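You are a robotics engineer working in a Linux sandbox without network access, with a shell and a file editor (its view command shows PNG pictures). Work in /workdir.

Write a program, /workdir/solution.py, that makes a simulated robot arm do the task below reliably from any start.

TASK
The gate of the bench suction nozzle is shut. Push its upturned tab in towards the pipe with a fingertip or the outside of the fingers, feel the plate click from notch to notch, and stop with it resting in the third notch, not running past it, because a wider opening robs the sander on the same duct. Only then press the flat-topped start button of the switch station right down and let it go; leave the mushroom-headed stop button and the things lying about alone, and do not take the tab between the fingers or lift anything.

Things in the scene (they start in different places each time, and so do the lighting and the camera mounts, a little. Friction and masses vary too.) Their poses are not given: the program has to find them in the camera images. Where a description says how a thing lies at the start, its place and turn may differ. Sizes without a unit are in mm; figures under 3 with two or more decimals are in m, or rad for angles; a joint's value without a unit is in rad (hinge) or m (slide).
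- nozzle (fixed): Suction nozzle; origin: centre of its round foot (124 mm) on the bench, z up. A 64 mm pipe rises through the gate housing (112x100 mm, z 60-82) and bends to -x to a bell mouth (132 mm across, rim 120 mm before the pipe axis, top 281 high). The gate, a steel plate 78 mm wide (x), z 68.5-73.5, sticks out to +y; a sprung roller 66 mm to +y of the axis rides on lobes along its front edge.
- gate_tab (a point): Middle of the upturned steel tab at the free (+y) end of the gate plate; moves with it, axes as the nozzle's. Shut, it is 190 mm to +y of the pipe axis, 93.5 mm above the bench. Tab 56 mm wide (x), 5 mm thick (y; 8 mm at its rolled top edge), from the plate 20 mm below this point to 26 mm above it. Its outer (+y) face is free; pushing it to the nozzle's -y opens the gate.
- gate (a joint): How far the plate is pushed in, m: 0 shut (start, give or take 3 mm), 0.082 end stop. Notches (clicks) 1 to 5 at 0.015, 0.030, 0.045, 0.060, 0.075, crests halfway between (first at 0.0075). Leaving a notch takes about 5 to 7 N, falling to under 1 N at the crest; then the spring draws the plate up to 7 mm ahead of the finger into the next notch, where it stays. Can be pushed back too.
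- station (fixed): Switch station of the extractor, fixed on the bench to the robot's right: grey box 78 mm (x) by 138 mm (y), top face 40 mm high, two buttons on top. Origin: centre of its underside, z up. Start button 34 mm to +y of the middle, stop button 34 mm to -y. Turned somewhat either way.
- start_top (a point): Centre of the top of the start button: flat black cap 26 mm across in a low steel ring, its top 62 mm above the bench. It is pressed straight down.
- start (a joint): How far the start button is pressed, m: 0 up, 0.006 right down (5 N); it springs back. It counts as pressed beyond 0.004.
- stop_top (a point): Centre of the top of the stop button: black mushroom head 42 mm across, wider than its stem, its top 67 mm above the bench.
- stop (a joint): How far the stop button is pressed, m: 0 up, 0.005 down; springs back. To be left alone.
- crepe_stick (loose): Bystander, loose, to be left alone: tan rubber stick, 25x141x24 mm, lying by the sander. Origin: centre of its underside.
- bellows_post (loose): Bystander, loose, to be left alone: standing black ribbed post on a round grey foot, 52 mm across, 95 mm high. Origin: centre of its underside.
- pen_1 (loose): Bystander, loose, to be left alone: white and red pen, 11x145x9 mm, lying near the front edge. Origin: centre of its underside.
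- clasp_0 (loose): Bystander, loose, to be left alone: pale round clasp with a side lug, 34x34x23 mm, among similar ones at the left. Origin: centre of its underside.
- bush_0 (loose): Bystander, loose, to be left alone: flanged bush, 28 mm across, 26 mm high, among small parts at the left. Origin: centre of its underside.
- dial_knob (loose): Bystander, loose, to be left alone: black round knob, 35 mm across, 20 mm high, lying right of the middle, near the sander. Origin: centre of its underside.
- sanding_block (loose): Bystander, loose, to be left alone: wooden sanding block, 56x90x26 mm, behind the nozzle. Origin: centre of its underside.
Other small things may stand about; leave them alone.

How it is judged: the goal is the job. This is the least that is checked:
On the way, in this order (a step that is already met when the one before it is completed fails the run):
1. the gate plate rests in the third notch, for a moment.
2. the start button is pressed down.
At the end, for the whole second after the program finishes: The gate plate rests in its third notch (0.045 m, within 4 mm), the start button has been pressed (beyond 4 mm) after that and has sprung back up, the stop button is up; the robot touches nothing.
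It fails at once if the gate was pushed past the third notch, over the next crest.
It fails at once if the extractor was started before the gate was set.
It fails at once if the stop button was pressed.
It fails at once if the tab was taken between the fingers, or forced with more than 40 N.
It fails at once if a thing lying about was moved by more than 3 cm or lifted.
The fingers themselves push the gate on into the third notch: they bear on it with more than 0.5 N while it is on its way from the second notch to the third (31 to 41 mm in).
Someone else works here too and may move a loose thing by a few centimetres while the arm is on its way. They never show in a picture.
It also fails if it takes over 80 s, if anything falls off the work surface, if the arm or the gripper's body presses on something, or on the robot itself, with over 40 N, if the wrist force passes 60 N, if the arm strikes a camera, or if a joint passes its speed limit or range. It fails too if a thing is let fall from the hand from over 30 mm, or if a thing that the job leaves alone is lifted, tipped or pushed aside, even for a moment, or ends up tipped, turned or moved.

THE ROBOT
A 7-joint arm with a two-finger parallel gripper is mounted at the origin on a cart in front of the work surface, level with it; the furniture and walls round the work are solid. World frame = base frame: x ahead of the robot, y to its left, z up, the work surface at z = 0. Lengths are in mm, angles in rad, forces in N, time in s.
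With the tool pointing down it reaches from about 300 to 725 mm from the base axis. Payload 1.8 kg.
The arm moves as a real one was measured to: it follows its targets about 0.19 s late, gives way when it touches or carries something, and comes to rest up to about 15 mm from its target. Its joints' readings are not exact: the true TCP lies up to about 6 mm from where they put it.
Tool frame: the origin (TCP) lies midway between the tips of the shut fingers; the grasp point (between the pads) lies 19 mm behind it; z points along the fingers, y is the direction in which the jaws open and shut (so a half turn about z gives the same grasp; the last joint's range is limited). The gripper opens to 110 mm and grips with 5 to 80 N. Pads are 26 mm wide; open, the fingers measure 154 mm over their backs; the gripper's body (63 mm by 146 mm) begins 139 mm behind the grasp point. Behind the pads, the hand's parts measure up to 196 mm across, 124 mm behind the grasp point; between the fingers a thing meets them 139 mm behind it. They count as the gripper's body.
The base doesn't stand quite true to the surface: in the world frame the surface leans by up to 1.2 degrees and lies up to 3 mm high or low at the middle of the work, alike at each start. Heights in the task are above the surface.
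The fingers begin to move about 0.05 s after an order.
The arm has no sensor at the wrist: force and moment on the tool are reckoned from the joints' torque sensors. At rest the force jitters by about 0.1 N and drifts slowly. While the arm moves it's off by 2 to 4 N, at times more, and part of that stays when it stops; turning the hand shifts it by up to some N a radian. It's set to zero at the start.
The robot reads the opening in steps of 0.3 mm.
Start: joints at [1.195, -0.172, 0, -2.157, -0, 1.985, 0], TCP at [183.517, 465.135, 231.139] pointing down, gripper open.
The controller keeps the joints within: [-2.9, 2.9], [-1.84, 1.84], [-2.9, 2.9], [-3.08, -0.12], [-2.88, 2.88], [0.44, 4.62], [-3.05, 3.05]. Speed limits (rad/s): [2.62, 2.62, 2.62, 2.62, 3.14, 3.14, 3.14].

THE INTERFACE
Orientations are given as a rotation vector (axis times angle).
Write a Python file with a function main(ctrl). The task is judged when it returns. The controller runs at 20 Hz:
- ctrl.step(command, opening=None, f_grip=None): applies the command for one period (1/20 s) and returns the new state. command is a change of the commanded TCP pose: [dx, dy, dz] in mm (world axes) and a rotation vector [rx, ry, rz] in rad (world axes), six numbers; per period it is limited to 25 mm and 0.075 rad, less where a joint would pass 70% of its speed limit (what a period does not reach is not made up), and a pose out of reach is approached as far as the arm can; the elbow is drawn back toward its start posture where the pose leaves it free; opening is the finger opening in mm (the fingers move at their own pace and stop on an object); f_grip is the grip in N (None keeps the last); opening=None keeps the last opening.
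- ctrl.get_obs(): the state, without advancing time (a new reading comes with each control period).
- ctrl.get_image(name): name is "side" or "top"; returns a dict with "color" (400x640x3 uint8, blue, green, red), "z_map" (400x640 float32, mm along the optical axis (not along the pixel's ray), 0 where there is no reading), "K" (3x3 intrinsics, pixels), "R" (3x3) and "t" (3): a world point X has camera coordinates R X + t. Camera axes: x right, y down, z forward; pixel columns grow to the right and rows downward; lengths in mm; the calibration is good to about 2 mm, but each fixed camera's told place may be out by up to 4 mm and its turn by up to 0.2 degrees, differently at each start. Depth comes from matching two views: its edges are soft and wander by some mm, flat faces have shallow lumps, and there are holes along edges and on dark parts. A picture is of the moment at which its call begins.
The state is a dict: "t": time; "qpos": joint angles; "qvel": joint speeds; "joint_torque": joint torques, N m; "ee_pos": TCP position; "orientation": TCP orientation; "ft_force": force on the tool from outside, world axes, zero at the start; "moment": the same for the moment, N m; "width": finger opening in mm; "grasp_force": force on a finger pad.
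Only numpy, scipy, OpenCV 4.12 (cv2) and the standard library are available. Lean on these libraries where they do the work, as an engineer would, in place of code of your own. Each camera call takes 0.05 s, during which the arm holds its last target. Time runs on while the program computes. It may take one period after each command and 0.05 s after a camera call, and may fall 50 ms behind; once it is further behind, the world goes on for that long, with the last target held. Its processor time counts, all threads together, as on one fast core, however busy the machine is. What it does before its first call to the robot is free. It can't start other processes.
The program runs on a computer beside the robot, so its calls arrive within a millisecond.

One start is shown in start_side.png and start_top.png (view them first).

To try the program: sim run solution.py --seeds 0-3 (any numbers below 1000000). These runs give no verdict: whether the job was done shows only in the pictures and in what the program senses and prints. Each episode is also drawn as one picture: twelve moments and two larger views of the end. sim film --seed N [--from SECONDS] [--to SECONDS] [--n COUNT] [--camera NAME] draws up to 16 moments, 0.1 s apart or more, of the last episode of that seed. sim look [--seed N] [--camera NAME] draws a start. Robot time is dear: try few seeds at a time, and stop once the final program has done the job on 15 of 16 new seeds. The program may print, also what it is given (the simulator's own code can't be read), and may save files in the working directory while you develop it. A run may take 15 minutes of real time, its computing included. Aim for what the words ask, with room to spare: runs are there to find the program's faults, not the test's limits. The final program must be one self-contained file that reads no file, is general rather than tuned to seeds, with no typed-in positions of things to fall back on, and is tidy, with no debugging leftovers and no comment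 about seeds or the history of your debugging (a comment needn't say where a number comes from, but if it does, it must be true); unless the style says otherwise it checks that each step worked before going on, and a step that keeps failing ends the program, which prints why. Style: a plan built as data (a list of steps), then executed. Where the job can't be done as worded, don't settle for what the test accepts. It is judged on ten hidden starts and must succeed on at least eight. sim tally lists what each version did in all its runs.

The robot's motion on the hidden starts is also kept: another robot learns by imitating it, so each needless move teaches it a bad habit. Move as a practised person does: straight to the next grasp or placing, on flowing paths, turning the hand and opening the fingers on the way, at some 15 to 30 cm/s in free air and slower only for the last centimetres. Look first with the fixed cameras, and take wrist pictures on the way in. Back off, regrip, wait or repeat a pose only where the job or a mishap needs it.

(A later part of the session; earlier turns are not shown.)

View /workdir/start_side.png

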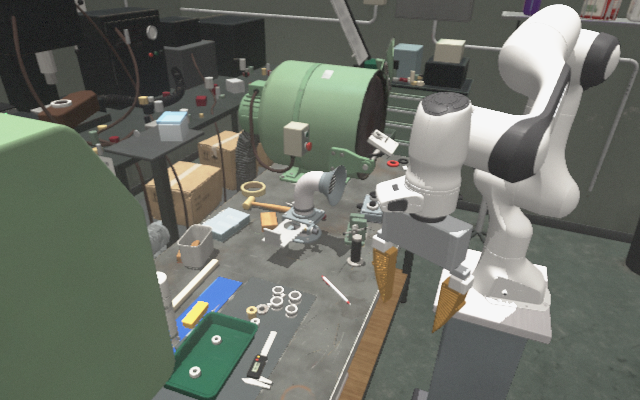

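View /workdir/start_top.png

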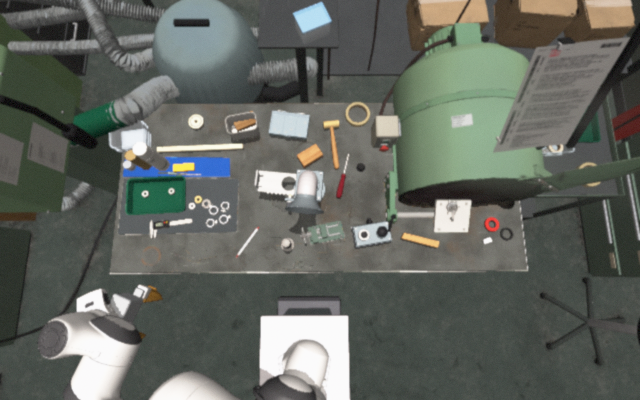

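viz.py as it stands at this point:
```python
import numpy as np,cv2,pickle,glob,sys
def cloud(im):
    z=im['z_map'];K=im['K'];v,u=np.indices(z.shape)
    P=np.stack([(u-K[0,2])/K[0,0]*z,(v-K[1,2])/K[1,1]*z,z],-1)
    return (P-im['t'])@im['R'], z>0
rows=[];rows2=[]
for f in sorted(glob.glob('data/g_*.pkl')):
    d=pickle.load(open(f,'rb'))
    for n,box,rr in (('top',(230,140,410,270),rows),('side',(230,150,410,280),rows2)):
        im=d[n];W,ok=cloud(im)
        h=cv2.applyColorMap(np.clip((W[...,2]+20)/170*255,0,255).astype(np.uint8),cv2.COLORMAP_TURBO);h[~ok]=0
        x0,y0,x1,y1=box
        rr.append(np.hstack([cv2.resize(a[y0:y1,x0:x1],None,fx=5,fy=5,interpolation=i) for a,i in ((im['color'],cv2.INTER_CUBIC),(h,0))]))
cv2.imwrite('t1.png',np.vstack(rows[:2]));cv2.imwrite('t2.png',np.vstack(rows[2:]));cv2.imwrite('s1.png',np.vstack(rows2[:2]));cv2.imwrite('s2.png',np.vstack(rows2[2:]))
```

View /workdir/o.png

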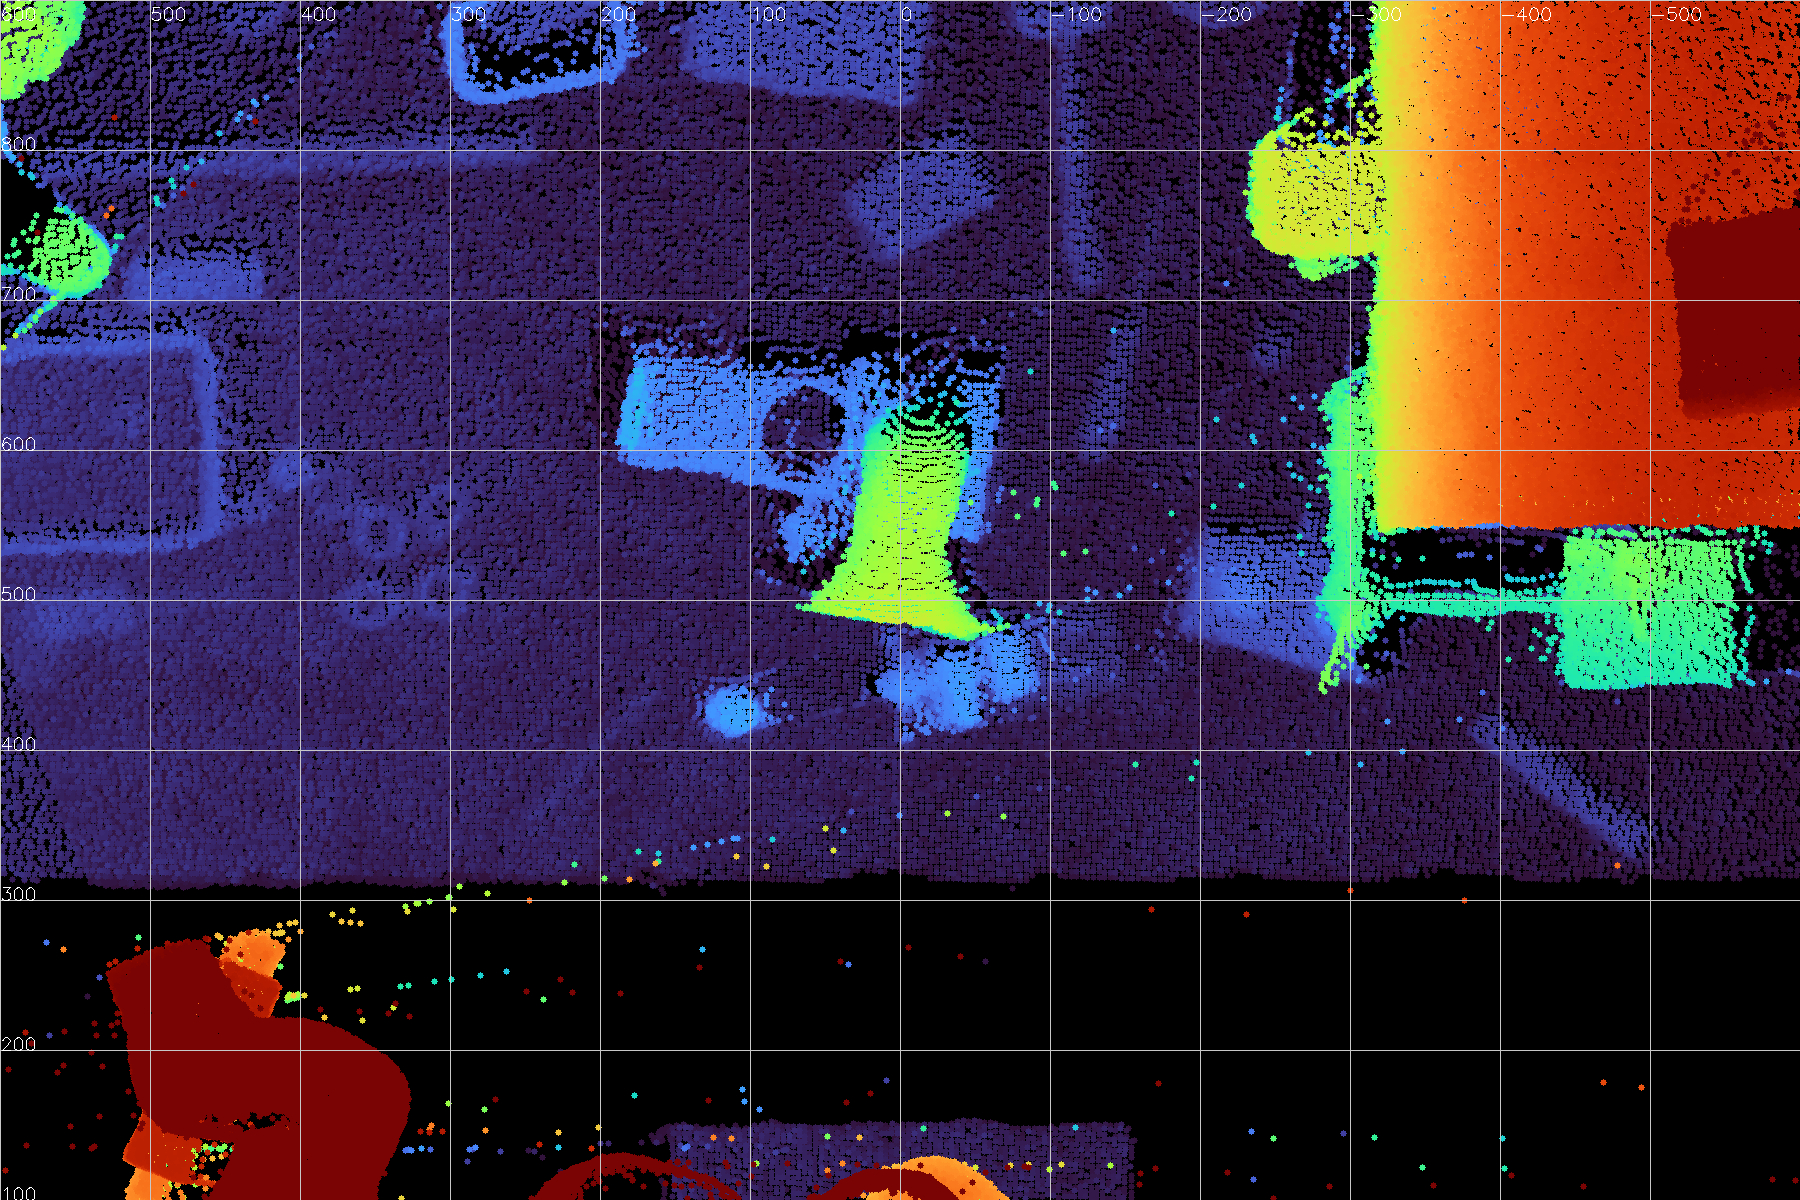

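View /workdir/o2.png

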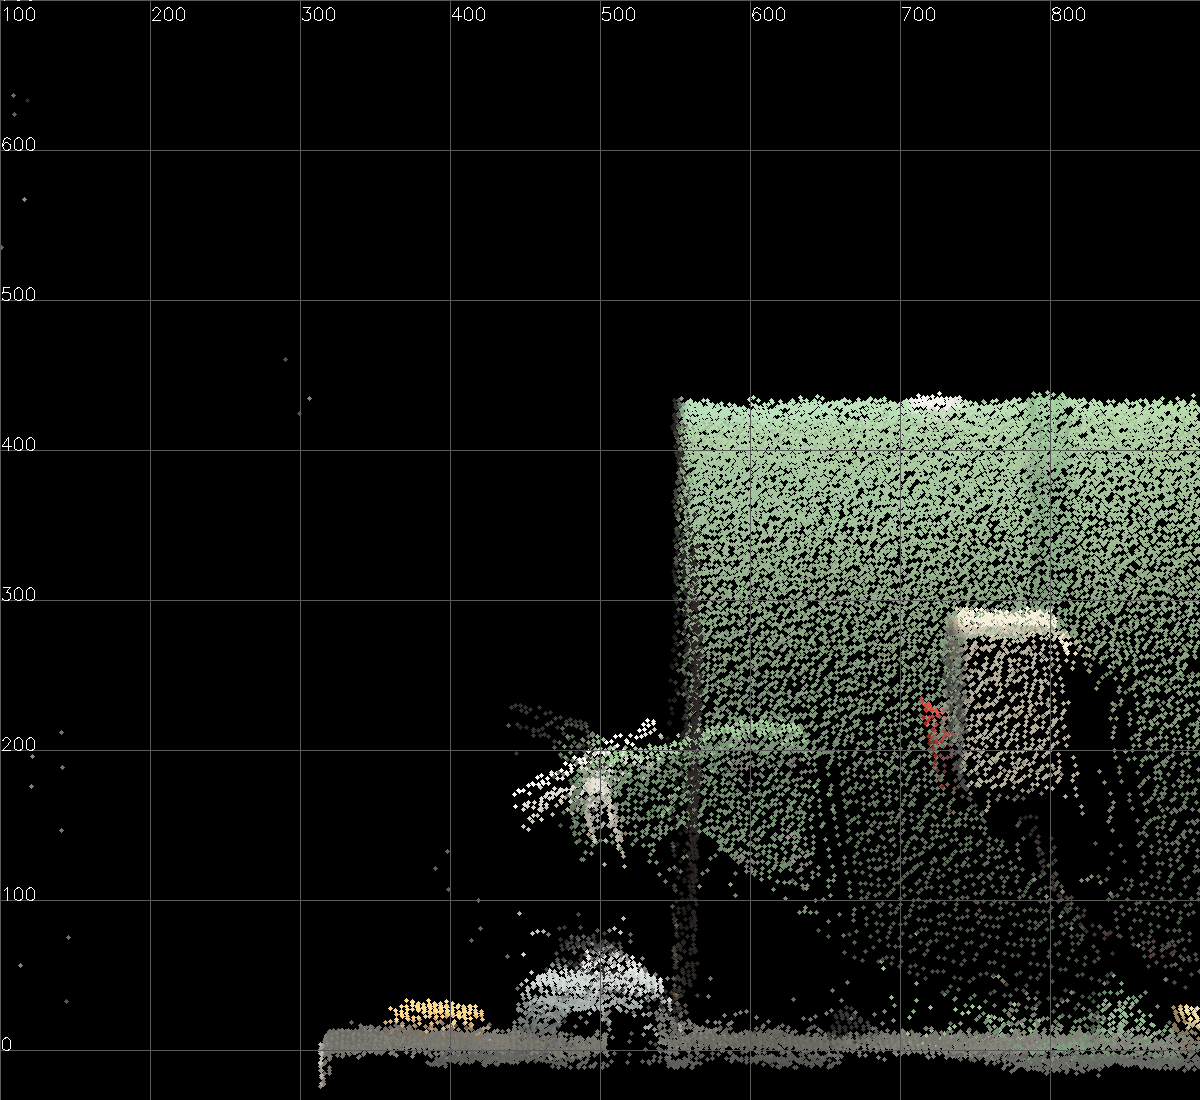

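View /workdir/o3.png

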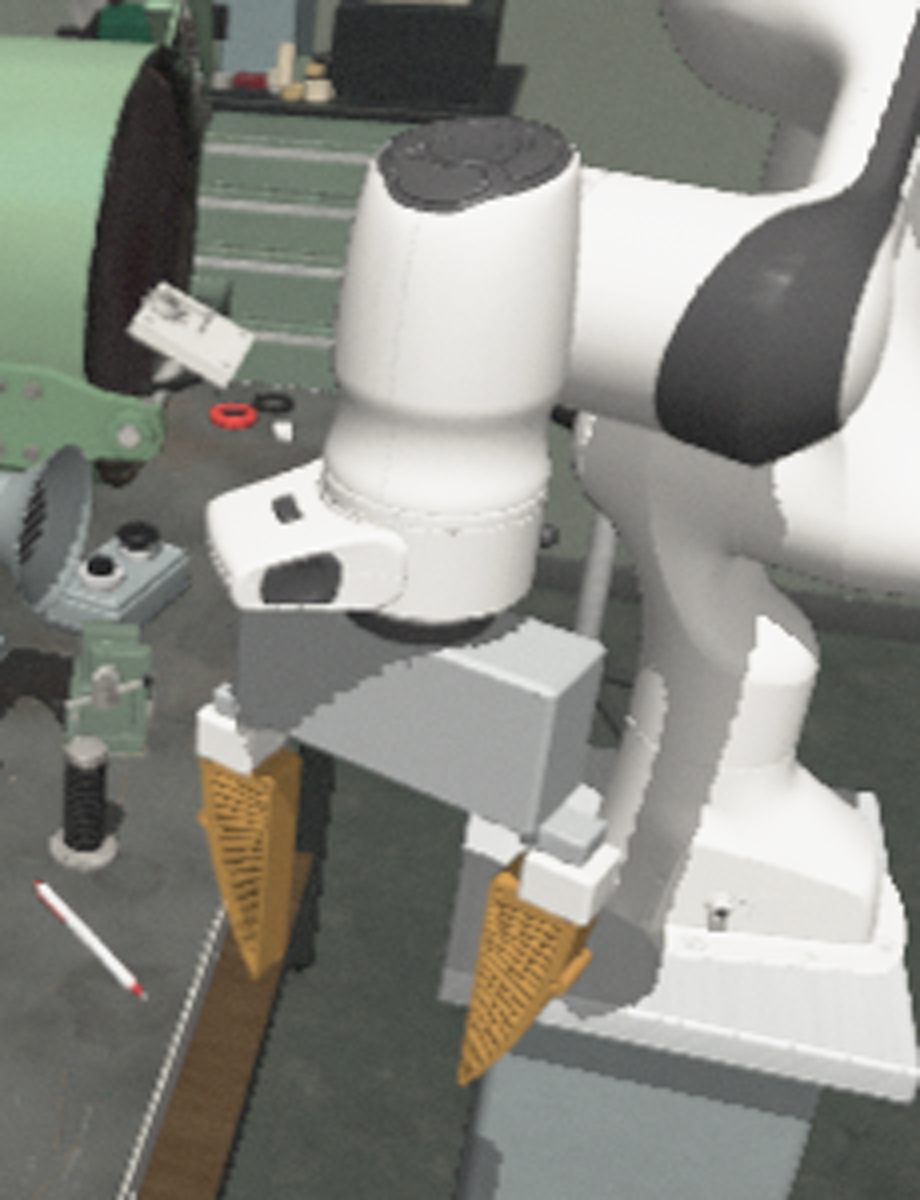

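```bash
cd /workdir; sim look --camera foo; cat > hand.py <<'E'
import numpy as np,cv2,pickle,glob,sys
from scipy.spatial.transform import Rotation as Rot
def cloud(im):
    z=im['z_map'];K=im['K'];v,u=np.indices(z.shape)
    P=np.stack([(u-K[0,2])/K[0,0]*z,(v-K[1,2])/K[1,1]*z,z],-1)
    return (P-im['t'])@im['R'], z>0
img=np.full((1300,1800,3),40,np.uint8);s=3
for k,f in enumerate(sorted(glob.glob('data/g_*.pkl'))[:2]):
    d=pickle.load(open(f,'rb'));o=d['obs'];R=Rot.from_rotvec(o['orientation']).as_matrix()
    for n in ('top','side'):
        W,ok=cloud(d[n]);P=(W[ok]-o['ee_pos'])@R;C=d[n]['color'][ok]
        m=(abs(P[:,0])<150)&(abs(P[:,1])<150)&(P[:,2]<20)&(P[:,2]>-400)
        for p,c in zip(P[m],C[m]):
            for a in (0,1): cv2.circle(img,(int(450+900*a+p[a]*s),int(1250+p[2]*s)),2,c.tolist(),-1)
for z in range(0,401,50): cv2.line(img,(0,1250-z*s),(1800,1250-z*s),(0,120,0));cv2.putText(img,str(z),(0,1250-z*s),0,.6,(255,255,255))
for a in (0,1):
  for x in range(-100,101,50): cv2.line(img,(450+900*a+x*s,0),(450+900*a+x*s,1300),(0,120,0));cv2.putText(img,'xy'[a]+str(x),(450+900*a+x*s,20),0,.6,(255,255,255))
cv2.imwrite('o.png',img)
E
python3 hand.py
```

View /workdir/o.png

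```text
refused: cameras: side, top
```

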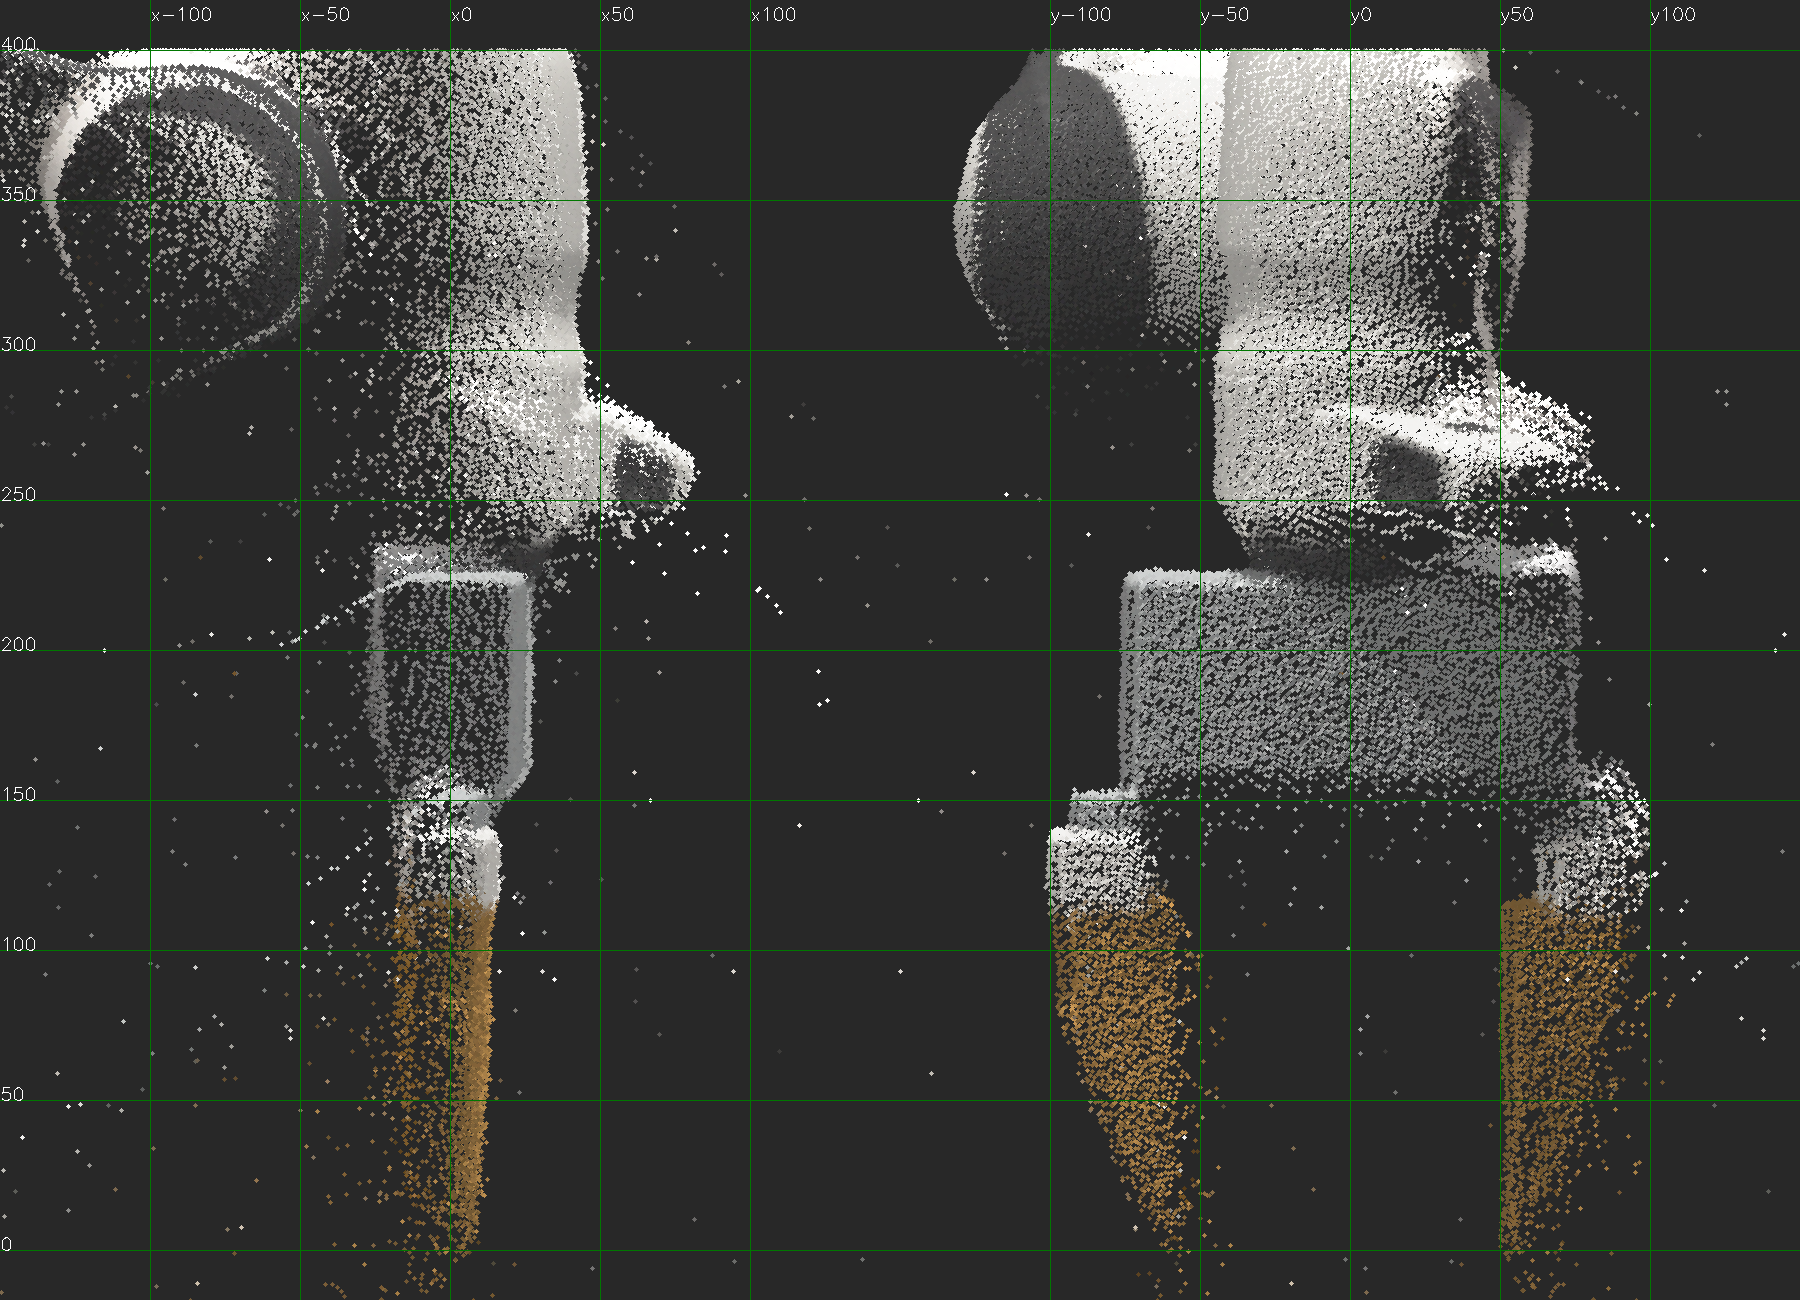

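```bash
cd /workdir; cat > perc.py <<'E'
import cv2
import numpy as np
from scipy import ndimage, optimize, spatial
from scipy.spatial.transform import Rotation, Slerp

cv2.setNumThreads(1)

# ---- Geometry of the things (mm, heights above the bench) ----
PLATE_TOP, PLATE_HALF_WIDTH = 73.5, 39.0
TAB_Y, TAB_Z, TAB_HALF_THICKNESS = 190.0, 93.5, 2.5
NOZZLE_TOP = 281.0
NOTCH_PITCH, GOAL_NOTCH = 15.0, 3
STATION_TOP, BUTTON_Y, BUTTON_TOP, CAP_RADIUS = 40.0, 34.0, 62.0, 13.0
REACH = ((300.0, 800.0), (-480.0, 480.0))       # x and y range that is searched


class StepFailed(Exception):
    """A step of the plan did not do what it should."""


# ------------------------------------------------------------------ seeing

def world_points(image):
    """World point of every pixel, NaN where there is no depth."""
    depth = np.where(image["z_map"] > 0, image["z_map"], np.nan).astype(np.float32)
    K = image["K"]
    u = ((np.arange(depth.shape[1]) - K[0, 2]) / K[0, 0]).astype(np.float32)
    v = ((np.arange(depth.shape[0]) - K[1, 2]) / K[1, 1]).astype(np.float32)
    in_camera = np.dstack([depth * u, depth * v[:, None], depth])
    return cv2.transform(in_camera, np.c_[image["R"].T, -image["R"].T @ image["t"]])


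def within_reach(points):
    (x0, x1), (y0, y1) = REACH
    x, y = points[..., 0], points[..., 1]
    return (x > x0) & (x < x1) & (y > y0) & (y < y1)


class Frame:
    """A rigid frame: its axes (columns) and origin in the world."""

    def __init__(self, axes, origin):
        self.axes, self.origin = axes, origin

    def to_world(self, local):
        return np.asarray(local) @ self.axes.T + self.origin

    def to_local(self, world):
        return (world - self.origin) @ self.axes

    def placed(self, x, y, yaw):
        """The frame that stands at (x, y) in this one, turned by yaw."""
        turn = Rotation.from_euler("z", yaw).as_matrix()
        return Frame(self.axes @ turn, self.to_world([x, y, 0.0]))


def fit_bench(points):
    """The frame of the bench top, from a plane fit that sheds what lies on it."""
    p = points[::3, ::3]
    p = p[within_reach(p) & (np.abs(p[..., 2]) < 30)].astype(float)
    design = np.c_[p[:, :2], np.ones(len(p))]
    plane = np.array([0.0, 0.0, np.median(p[:, 2])])
    for band in (15, 8, 5, 4, 4):
        near = np.abs(design @ plane - p[:, 2]) < band
        plane = np.linalg.lstsq(design[near], p[near, 2], rcond=None)[0]
    lean = Rotation.from_rotvec([plane[1], -plane[0], 0.0]).as_matrix()
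    return Frame(lean, np.array([0.0, 0.0, plane[2]]))


def rectify(image, layer, frame, height, corner, shape, cell):
    """Resample a layer of a picture on a level grid of a frame (rows along x, columns along y)."""
    grid = np.c_[frame.axes[:, 1] * cell, frame.axes[:, 0] * cell, frame.to_world([*corner, height])]
    to_pixel = image["K"] @ (image["R"] @ grid + np.outer(image["t"], [0, 0, 1]))
    return cv2.warpPerspective(layer, to_pixel, shape[::-1], flags=cv2.INTER_LINEAR | cv2.WARP_INVERSE_MAP)


def box(x, y, half_x, y0, y1):
    """Signed distance to a rectangle's outline, positive inside."""
    return np.minimum(half_x - np.abs(x), np.minimum(y - y0, y1 - y))


def soft(distance):
    """A step from 0 to 1 about as blurred as an edge in the depth picture."""
    return np.clip(0.5 + distance / 8.0, 0.0, 1.0)


def nozzle_pattern(x, y):
    """Share of the plate's height expected about the shut gate, and where that is known."""
    plate = box(x, y, PLATE_HALF_WIDTH, 0, TAB_Y + TAB_HALF_THICKNESS)
    housing = box(x, y, 56, -50, 50)
    known = ((y > 115) & (plate > -18)) | ((y > 60) & (x > 32) & (plate > -18))
    known |= (y < 50) & (np.abs(x) < 45) & (housing > -3) & (housing > 6)
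    return soft(np.maximum(plate, housing)), known


def station_pattern(x, y):
    """Share of the box's height expected about the station, and where that is known."""
    inside = box(x, y, 39, -69, 69)
    cable_gland = (x > 35) & (np.abs(y) < 18)
    return soft(inside), (inside > -14) & ~cable_gland


def locate(image, heights, bench, pattern, level, ceiling, radius, name):
    """Find a thing by its outline at the height `level`; returns its frame.

    Whatever is seen above `ceiling` hides the thing and does not count."""
    seen = heights < ceiling
    share = np.where(seen, np.clip(heights / level, 0, 1), 0).astype(np.float32)
    cell = 4.0
    corner = np.array([REACH[0][0], REACH[1][0]])
    shape = tuple(int((hi - lo) / cell) for lo, hi in REACH)
    weight = rectify(image, seen.astype(np.float32), bench, level, corner, shape, cell)
    share = rectify(image, share, bench, level, corner, shape, cell) / np.maximum(weight, 1e-3)
    return share,weight
E
cat > t.py <<'E'
from perc import *
import pickle,glob
rows=[]
for f in sorted(glob.glob('data/g_*.pkl')):
    d=pickle.load(open(f,'rb'));r=[]
    for n in ('top','side'):
        im=d[n];P=world_points(im);b=fit_bench(P);print(n,b.axes[:,2],b.to_world([550,0,0]))
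        H=b.to_local(P)[...,2].astype(np.float32)
        for lev,corner,shape in((73.5,(520,-80),(180,300)),(60,(400,-380),(180,250))):
            r.append(rectify(im,im['color'],b,lev,corner,shape,1.))
            if n=='top':
              h=rectify(im,np.nan_to_num(H,nan=-50),b,lev,corner,shape,1.)
              r.append(cv2.applyColorMap(np.clip(h/110*255,0,255).astype(np.uint8),cv2.COLORMAP_TURBO))
    rows.append(np.hstack([a[::-1,::-1] for a in r]))
cv2.imwrite('o.png',cv2.resize(np.vstack(rows),None,fx=1.2,fy=1.2))
E
python3 t.py
```

View /workdir/o.png

```text
top [ 7.18001598e-06 -1.40987428e-02  9.99900608e-01] [5.50000000e+02 2.78394132e-05 9.22896750e+00]
side [-0.00532856 -0.01594941  0.9998586 ] [ 5.49992191e+02 -2.33731958e-02 -1.93987545e+00]
top [ 0.0024001  -0.01365236  0.99990392] [5.49998416e+02 9.01134906e-03 2.78356027e+00]
side [-3.22810546e-04 -1.63896921e-02  9.99865628e-01] [ 5.49999971e+02 -1.45505826e-03 -3.09516742e+00]
top [ 0.00322148 -0.01503361  0.9998818 ] [5.49997146e+02 1.33191788e-02 5.49739531e+00]
side [ 6.48401303e-04 -1.31677661e-02  9.99913091e-01] [5.49999884e+02 2.34805113e-03 3.62479165e+00]
top [ 0.00165682 -0.01110117  0.99993701] [5.49999245e+02 5.05812382e-03 2.99811425e+00]
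side [-0.00226773 -0.01099429  0.99993699] [ 5.49998586e+02 -6.85654834e-03  1.19012349e+01]
```

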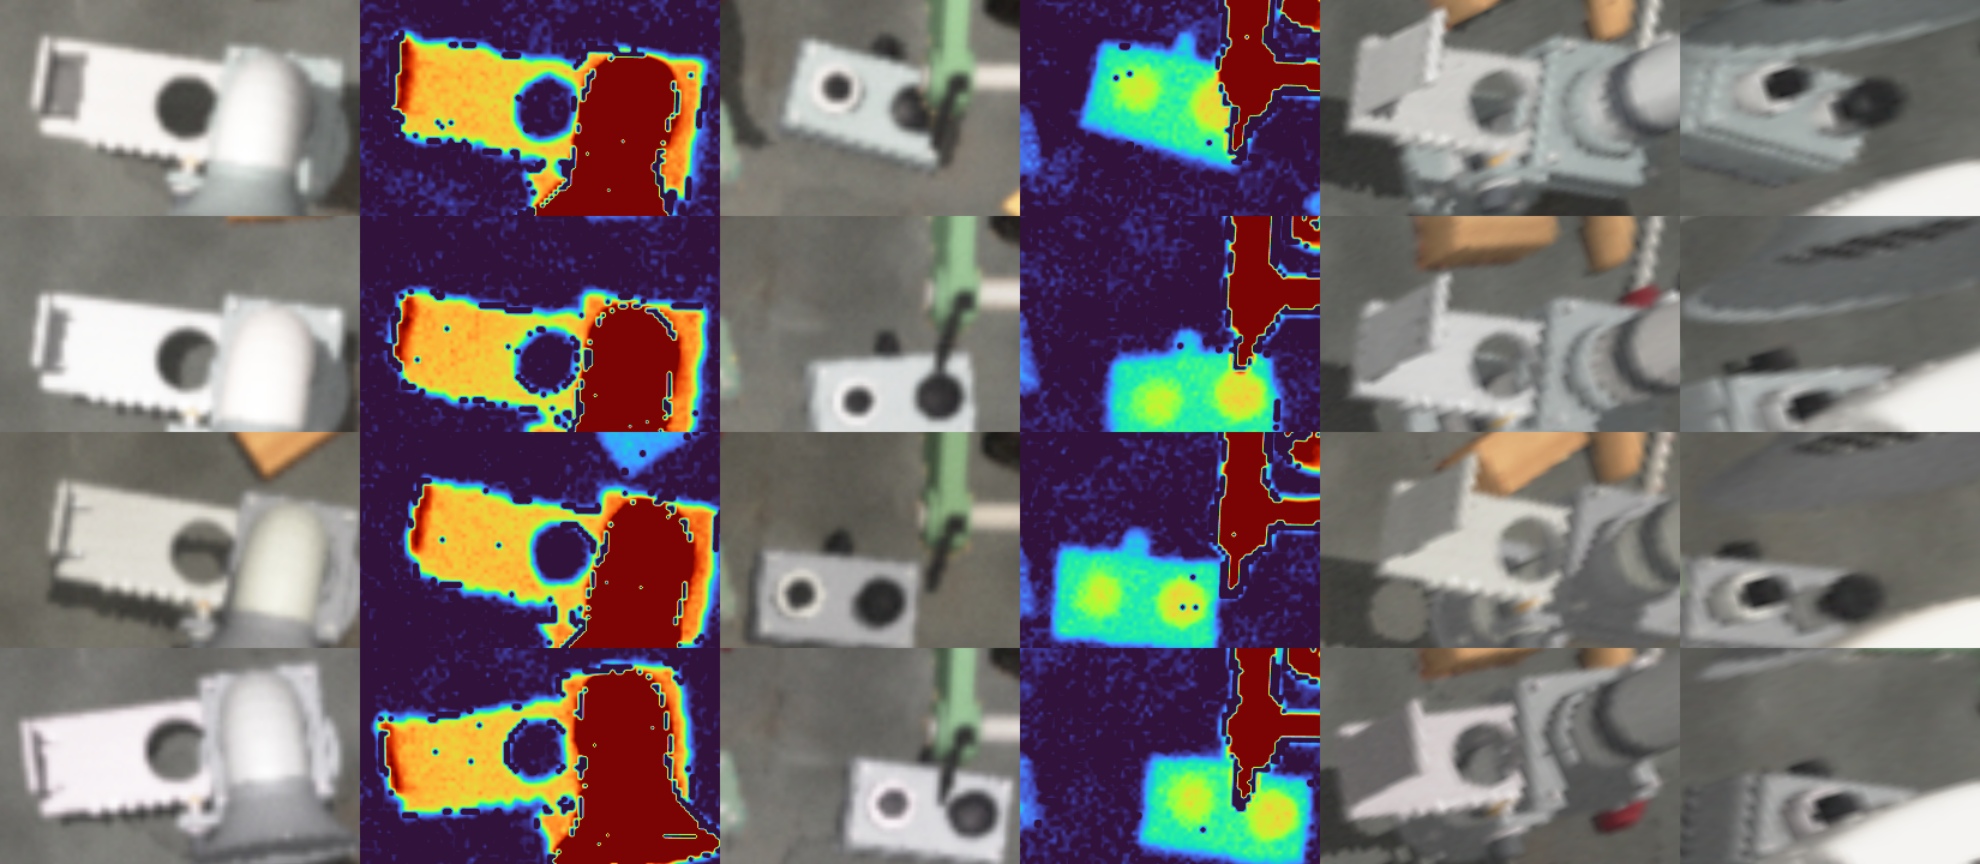

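```bash
cd /workdir; python3 - <<'E'
s=open('perc.py').read()
s=s[:s.index('def nozzle_pattern')]
s+='''def nozzle_pattern(x, y):
    """Share of the plate's height expected about the shut gate, and where that is known."""
    plate = box(x, y, PLATE_HALF_WIDTH, 0, TAB_Y + TAB_HALF_THICKNESS)
    housing = box(x, y, 56, -50, 50)
    clear_of_hole_and_roller = (y > 120) | ((y > 62) & (x > 34))
    known = (clear_of_hole_and_roller & (plate > -18)) | (housing > 14)
    return soft(np.maximum(plate, housing)), known


def station_pattern(x, y):
    """Share of the box's height expected about the station, and where that is known."""
    inside = box(x, y, 39, -69, 69)
    cable_gland = (x > 35) & (np.abs(y) < 18)
    return soft(inside), (inside > -14) & ~cable_gland


def locate(image, heights, bench, pattern, level, ceiling, radius, name):
    """Find a thing by its outline at the height `level` and return its frame.

    Whatever is seen above `ceiling` hides the thing and counts neither for nor against it."""
    cell = 4.0
    corner = np.array([REACH[0][0], REACH[1][0]])
    shape = tuple(int((hi - lo) / cell) for lo, hi in REACH)
    seen = heights < ceiling
    share = np.where(seen, np.clip(heights / level, 0, 1), 0)
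    weight, share = (rectify(image, layer.astype(np.float32), bench, level, corner, shape, cell)
                     for layer in (seen, share))
    evidence = 2 * share - weight           # +1 raised, -1 bench, 0 unknown

    gx, gy = np.mgrid[-radius:radius + 1:cell, -radius:radius + 1:cell]
    best = (-np.inf,)
    for yaw in np.radians(np.arange(-42, 43, 6)):
        c, s = np.cos(yaw), np.sin(yaw)
        expected, known = pattern(c * gx + s * gy, c * gy - s * gx)
        raised, flat = expected * known, (1 - expected) * known
        kernel = (raised / raised.sum() - flat / flat.sum()).astype(np.float32) / 2
        _, score, _, (col, row) = cv2.minMaxLoc(cv2.filter2D(evidence, -1, kernel, borderType=cv2.BORDER_CONSTANT))
        best = max(best, (score, *(corner + cell * np.array([row, col])), yaw))
    if best[0] < 0.5:
        raise StepFailed(f"the {name} is not to be seen (match {best[0]:.2f})")

    expected, known = pattern(gx, gy)
    local, expected = np.c_[gx[known], gy[known]], expected[known]

    def misfit(pose):
        c, s = np.cos(pose[2]), np.sin(pose[2])
        at = ((local @ [[c, s], [-s, c]] + pose[:2] - corner) / cell).T
        w, got = (ndimage.map_coordinates(layer, at, output=float, order=1) for layer in (weight, share))
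        return got - w * expected

    fit = optimize.least_squares(misfit, best[1:], x_scale=[1, 1, 0.01], loss="soft_l1", f_scale=0.3, max_nfev=15)
    if DEBUG: print(name, np.round(best,2), fit.x.round(3))
    return bench.placed(*fit.x)


def find_cap(image, hidden, station):
    """Centre of the start button's black cap in its bright ring, near where the box puts it."""
    half, window = 32, 20
    corner, shape = (-half, BUTTON_Y - half), (2 * half + 1, 2 * half + 1)
    grey = cv2.cvtColor(image["color"], cv2.COLOR_BGR2GRAY).astype(np.float32)
    hidden = cv2.dilate(hidden.astype(np.uint8), np.ones((3, 3), np.uint8)).astype(np.float32)
    grey, hidden = (rectify(image, layer, station, BUTTON_TOP - 1, corner, shape, 1.0) for layer in (grey, hidden))
    r = np.hypot(*np.mgrid[-window:window + 1, -window:window + 1])
    means = []
    for zone in (r < CAP_RADIUS - 1, (r > CAP_RADIUS + 1) & (r < window)):
        total, count = (cv2.matchTemplate(layer, zone.astype(np.float32), cv2.TM_CCORR)
                        for layer in (grey * (1 - hidden), 1 - hidden))
        means.append(total / np.maximum(count, 1))
    contrast = (means[1] - means[0]) / np.maximum(means[1], 1)
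    _, peak, _, (col, row) = cv2.minMaxLoc(contrast)
    if DEBUG: print('cap',peak,row+window-half,col+window-half)
    if peak < 0.3:
        return None
    return station.to_world([row + window - half, BUTTON_Y + col + window - half, BUTTON_TOP])
DEBUG=True
'''
open('perc.py','w').write(s)
E
cat > t.py <<'E'
from perc import *
import pickle,glob,time
for f in sorted(glob.glob('data/g_*.pkl')):
    d=pickle.load(open(f,'rb'));r=[]
    for n in ('top','top2'):
        t=time.time();im=d[n];P=world_points(im);b=fit_bench(P)
        H=b.to_local(P)[...,2]
        nz=locate(im,H,b,nozzle_pattern,PLATE_TOP,400,220,'nozzle')
        st=locate(im,H,b,station_pattern,STATION_TOP,85,100,'station')
        print(find_cap(im,H>90,st),nz.to_world([0,190,93]),time.time()-t)
E
python3 t.py
cat > dev1.py <<'E'
import sys;sys.path.insert(0,'/workdir')
E
cat perc.py > dev1.py; cat >> dev1.py <<'E'
import pickle
def main(ctrl):
    im=ctrl.get_image('top');sd=ctrl.get_image('side');P=world_points(im);b=fit_bench(P);H=b.to_local(P)[...,2]
    nz=locate(im,H,b,nozzle_pattern,PLATE_TOP,400,220,'nozzle')
    o=ctrl.get_obs();log=[];ims=[('top',im,o),('side',sd,o)]
    S=dict(p=o['ee_pos'].copy(),R=Rotation.from_rotvec(o['orientation']),o=o)
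    def go(p,R,tag):
        o=ctrl.step(np.r_[p-S['p'],(R*S['R'].inv()).as_rotvec()],opening=0,f_grip=40);S.update(p=p,R=R,o=o);log.append((tag,p,R.as_rotvec(),o));return o
    def shot():
        for n in('side','top'): ims.append((n,ctrl.get_image(n),ctrl.get_obs()))
    def move(pts,R,T,tag):
        pts=np.array([S['p'],*pts]);sl=Slerp([0,1],Rotation.concatenate([S['R'],R]))
        for u in np.linspace(0,1,int(T*20)+1)[1:]:
            s=u*u*(3-2*u);q=pts
            while len(q)>1:q=q[:-1]*(1-s)+q[1:]*s
            go(q[0],sl(s),tag)
    R=Rotation.from_matrix(nz.axes)*Rotation.from_euler('x',180-22,degrees=True)
    move([nz.to_world([0,290,170]),nz.to_world([0,230,95])],R,3,'in')
    for i in range(12):go(S['p'],R,'wait')
    shot()
    d=-nz.axes[:,1]
    for i in range(200):
        o=go(S['p']+d*0.75,R,'push')
        if nz.to_local(o['ee_pos'])[1]<196-40:break
    for i in range(12):go(S['p'],R,'hold')
    shot()
    move([nz.to_world([0,220,110]),nz.to_world([0,200,330])],R,2,'out')
    for i in range(12):go(S['p'],R,'wait')
    shot()
    key="%.3f"%(-im['R'].T@im['t'])[0]
    pickle.dump(dict(log=log,ims=ims,nz=(nz.axes,nz.origin)),open('/workdir/data/d1_%s.pkl'%key,'wb'))
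    for tag,p,r,o in log:
        if tag in('push','hold','wait'):print(tag,round(o['t'],2),nz.to_local(p).round(1),nz.to_local(o['ee_pos']).round(1),(o['ft_force']@nz.axes).round(1),np.degrees((Rotation.from_rotvec(o['orientation'])*Rotation.from_rotvec(r).inv()).as_rotvec()).round(1),o['width'])
E
```

```text
nozzle [ 8.20e-01  6.08e+02  4.00e+00 -1.00e-01] [ 6.00552e+02  1.07000e+00 -1.51000e-01]
station [ 6.50e-01  4.96e+02 -2.60e+02 -3.10e-01] [ 4.96314e+02 -2.60911e+02 -2.66000e-01]
cap 0.5814400911331177 1 0
[ 506.21958791 -229.22194339   68.00338194] [629.19824373 187.56823484 104.88238198] 0.8366022109985352
nozzle [ 8.30e-01  6.08e+02  0.00e+00 -1.00e-01] [ 6.00628e+02 -1.01400e+00 -1.47000e-01]
station [ 6.60e-01  4.96e+02 -2.60e+02 -3.10e-01] [ 4.96238e+02 -2.60689e+02 -2.58000e-01]
cap 0.5837634205818176 1 0
[ 505.90912724 -228.93733361   68.33402036] [628.45795139 185.58826102 105.24861093] 0.9023807048797607
nozzle [ 8.30e-01  5.76e+02  0.00e+00 -1.00e-01] [ 5.66925e+02  8.29000e-01 -1.65000e-01]
station [   0.73  428.   -280.      0.  ] [ 4.27605e+02 -2.78187e+02  7.30000e-02]
cap 0.5935672521591187 0 -1
[ 425.35727373 -246.09036928   61.72853711] [598.30283627 186.98016081  98.22939261] 1.0485014915466309
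nozzle [ 8.30e-01  5.76e+02  0.00e+00 -1.00e-01] [ 5.69801e+02 -6.90000e-01 -1.45000e-01]
station [   0.72  424.   -280.      0.  ] [ 4.27154e+02 -2.77996e+02  6.70000e-02]
cap 0.591850757598877 0 -2
[ 425.14836657 -246.81842537   62.00077789] [597.50790886 186.13895863  98.04160364] 1.044522762298584
nozzle [ 8.40e-01  5.84e+02 -8.00e+00 -2.10e-01] [ 5.8347e+02 -1.1836e+01 -2.0100e-01]
station [ 7.40e-01  4.40e+02 -2.32e+02 -1.00e-01] [ 4.41528e+02 -2.30828e+02 -1.02000e-01]
cap 0.5924405455589294 -1 -1
[ 444.080675   -198.79643905   64.85679173] [621.75671812 172.92516147 100.87698589] 0.9664425849914551
nozzle [ 8.30e-01  5.84e+02 -8.00e+00 -2.10e-01] [ 5.82951e+02 -1.13330e+01 -2.06000e-01]
station [ 7.40e-01  4.40e+02 -2.28e+02 -1.00e-01] [ 4.41835e+02 -2.30254e+02 -8.60000e-02]
cap 0.596157431602478 0 -1
[ 444.84514596 -198.30048357   64.8689248 ] [622.16482251 173.1885388  101.10909193] 0.9130673408508301
nozzle [8.3e-01 6.2e+02 8.0e+00 1.0e-01] [6.20855e+02 6.60000e+00 1.20000e-01]
station [ 7.40e-01  4.44e+02 -3.08e+02 -2.10e-01] [ 4.44833e+02 -3.06316e+02 -1.60000e-01]
cap 0.4837493300437927 0 -2
[ 450.02604377 -275.39155217   62.11025069] [598.32036481 194.20175681  98.0798549 ] 0.8269355297088623
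nozzle [8.3e-01 6.2e+02 8.0e+00 1.0e-01] [6.21552e+02 7.17900e+00 1.25000e-01]
station [ 7.50e-01  4.44e+02 -3.08e+02 -1.00e-01] [ 4.44858e+02 -3.06515e+02 -1.38000e-01]
cap 0.4825204312801361 0 -2
[ 449.47773325 -275.4349928    62.36123966] [598.20300661 194.74402079  97.68059142] 0.6339576244354248
```

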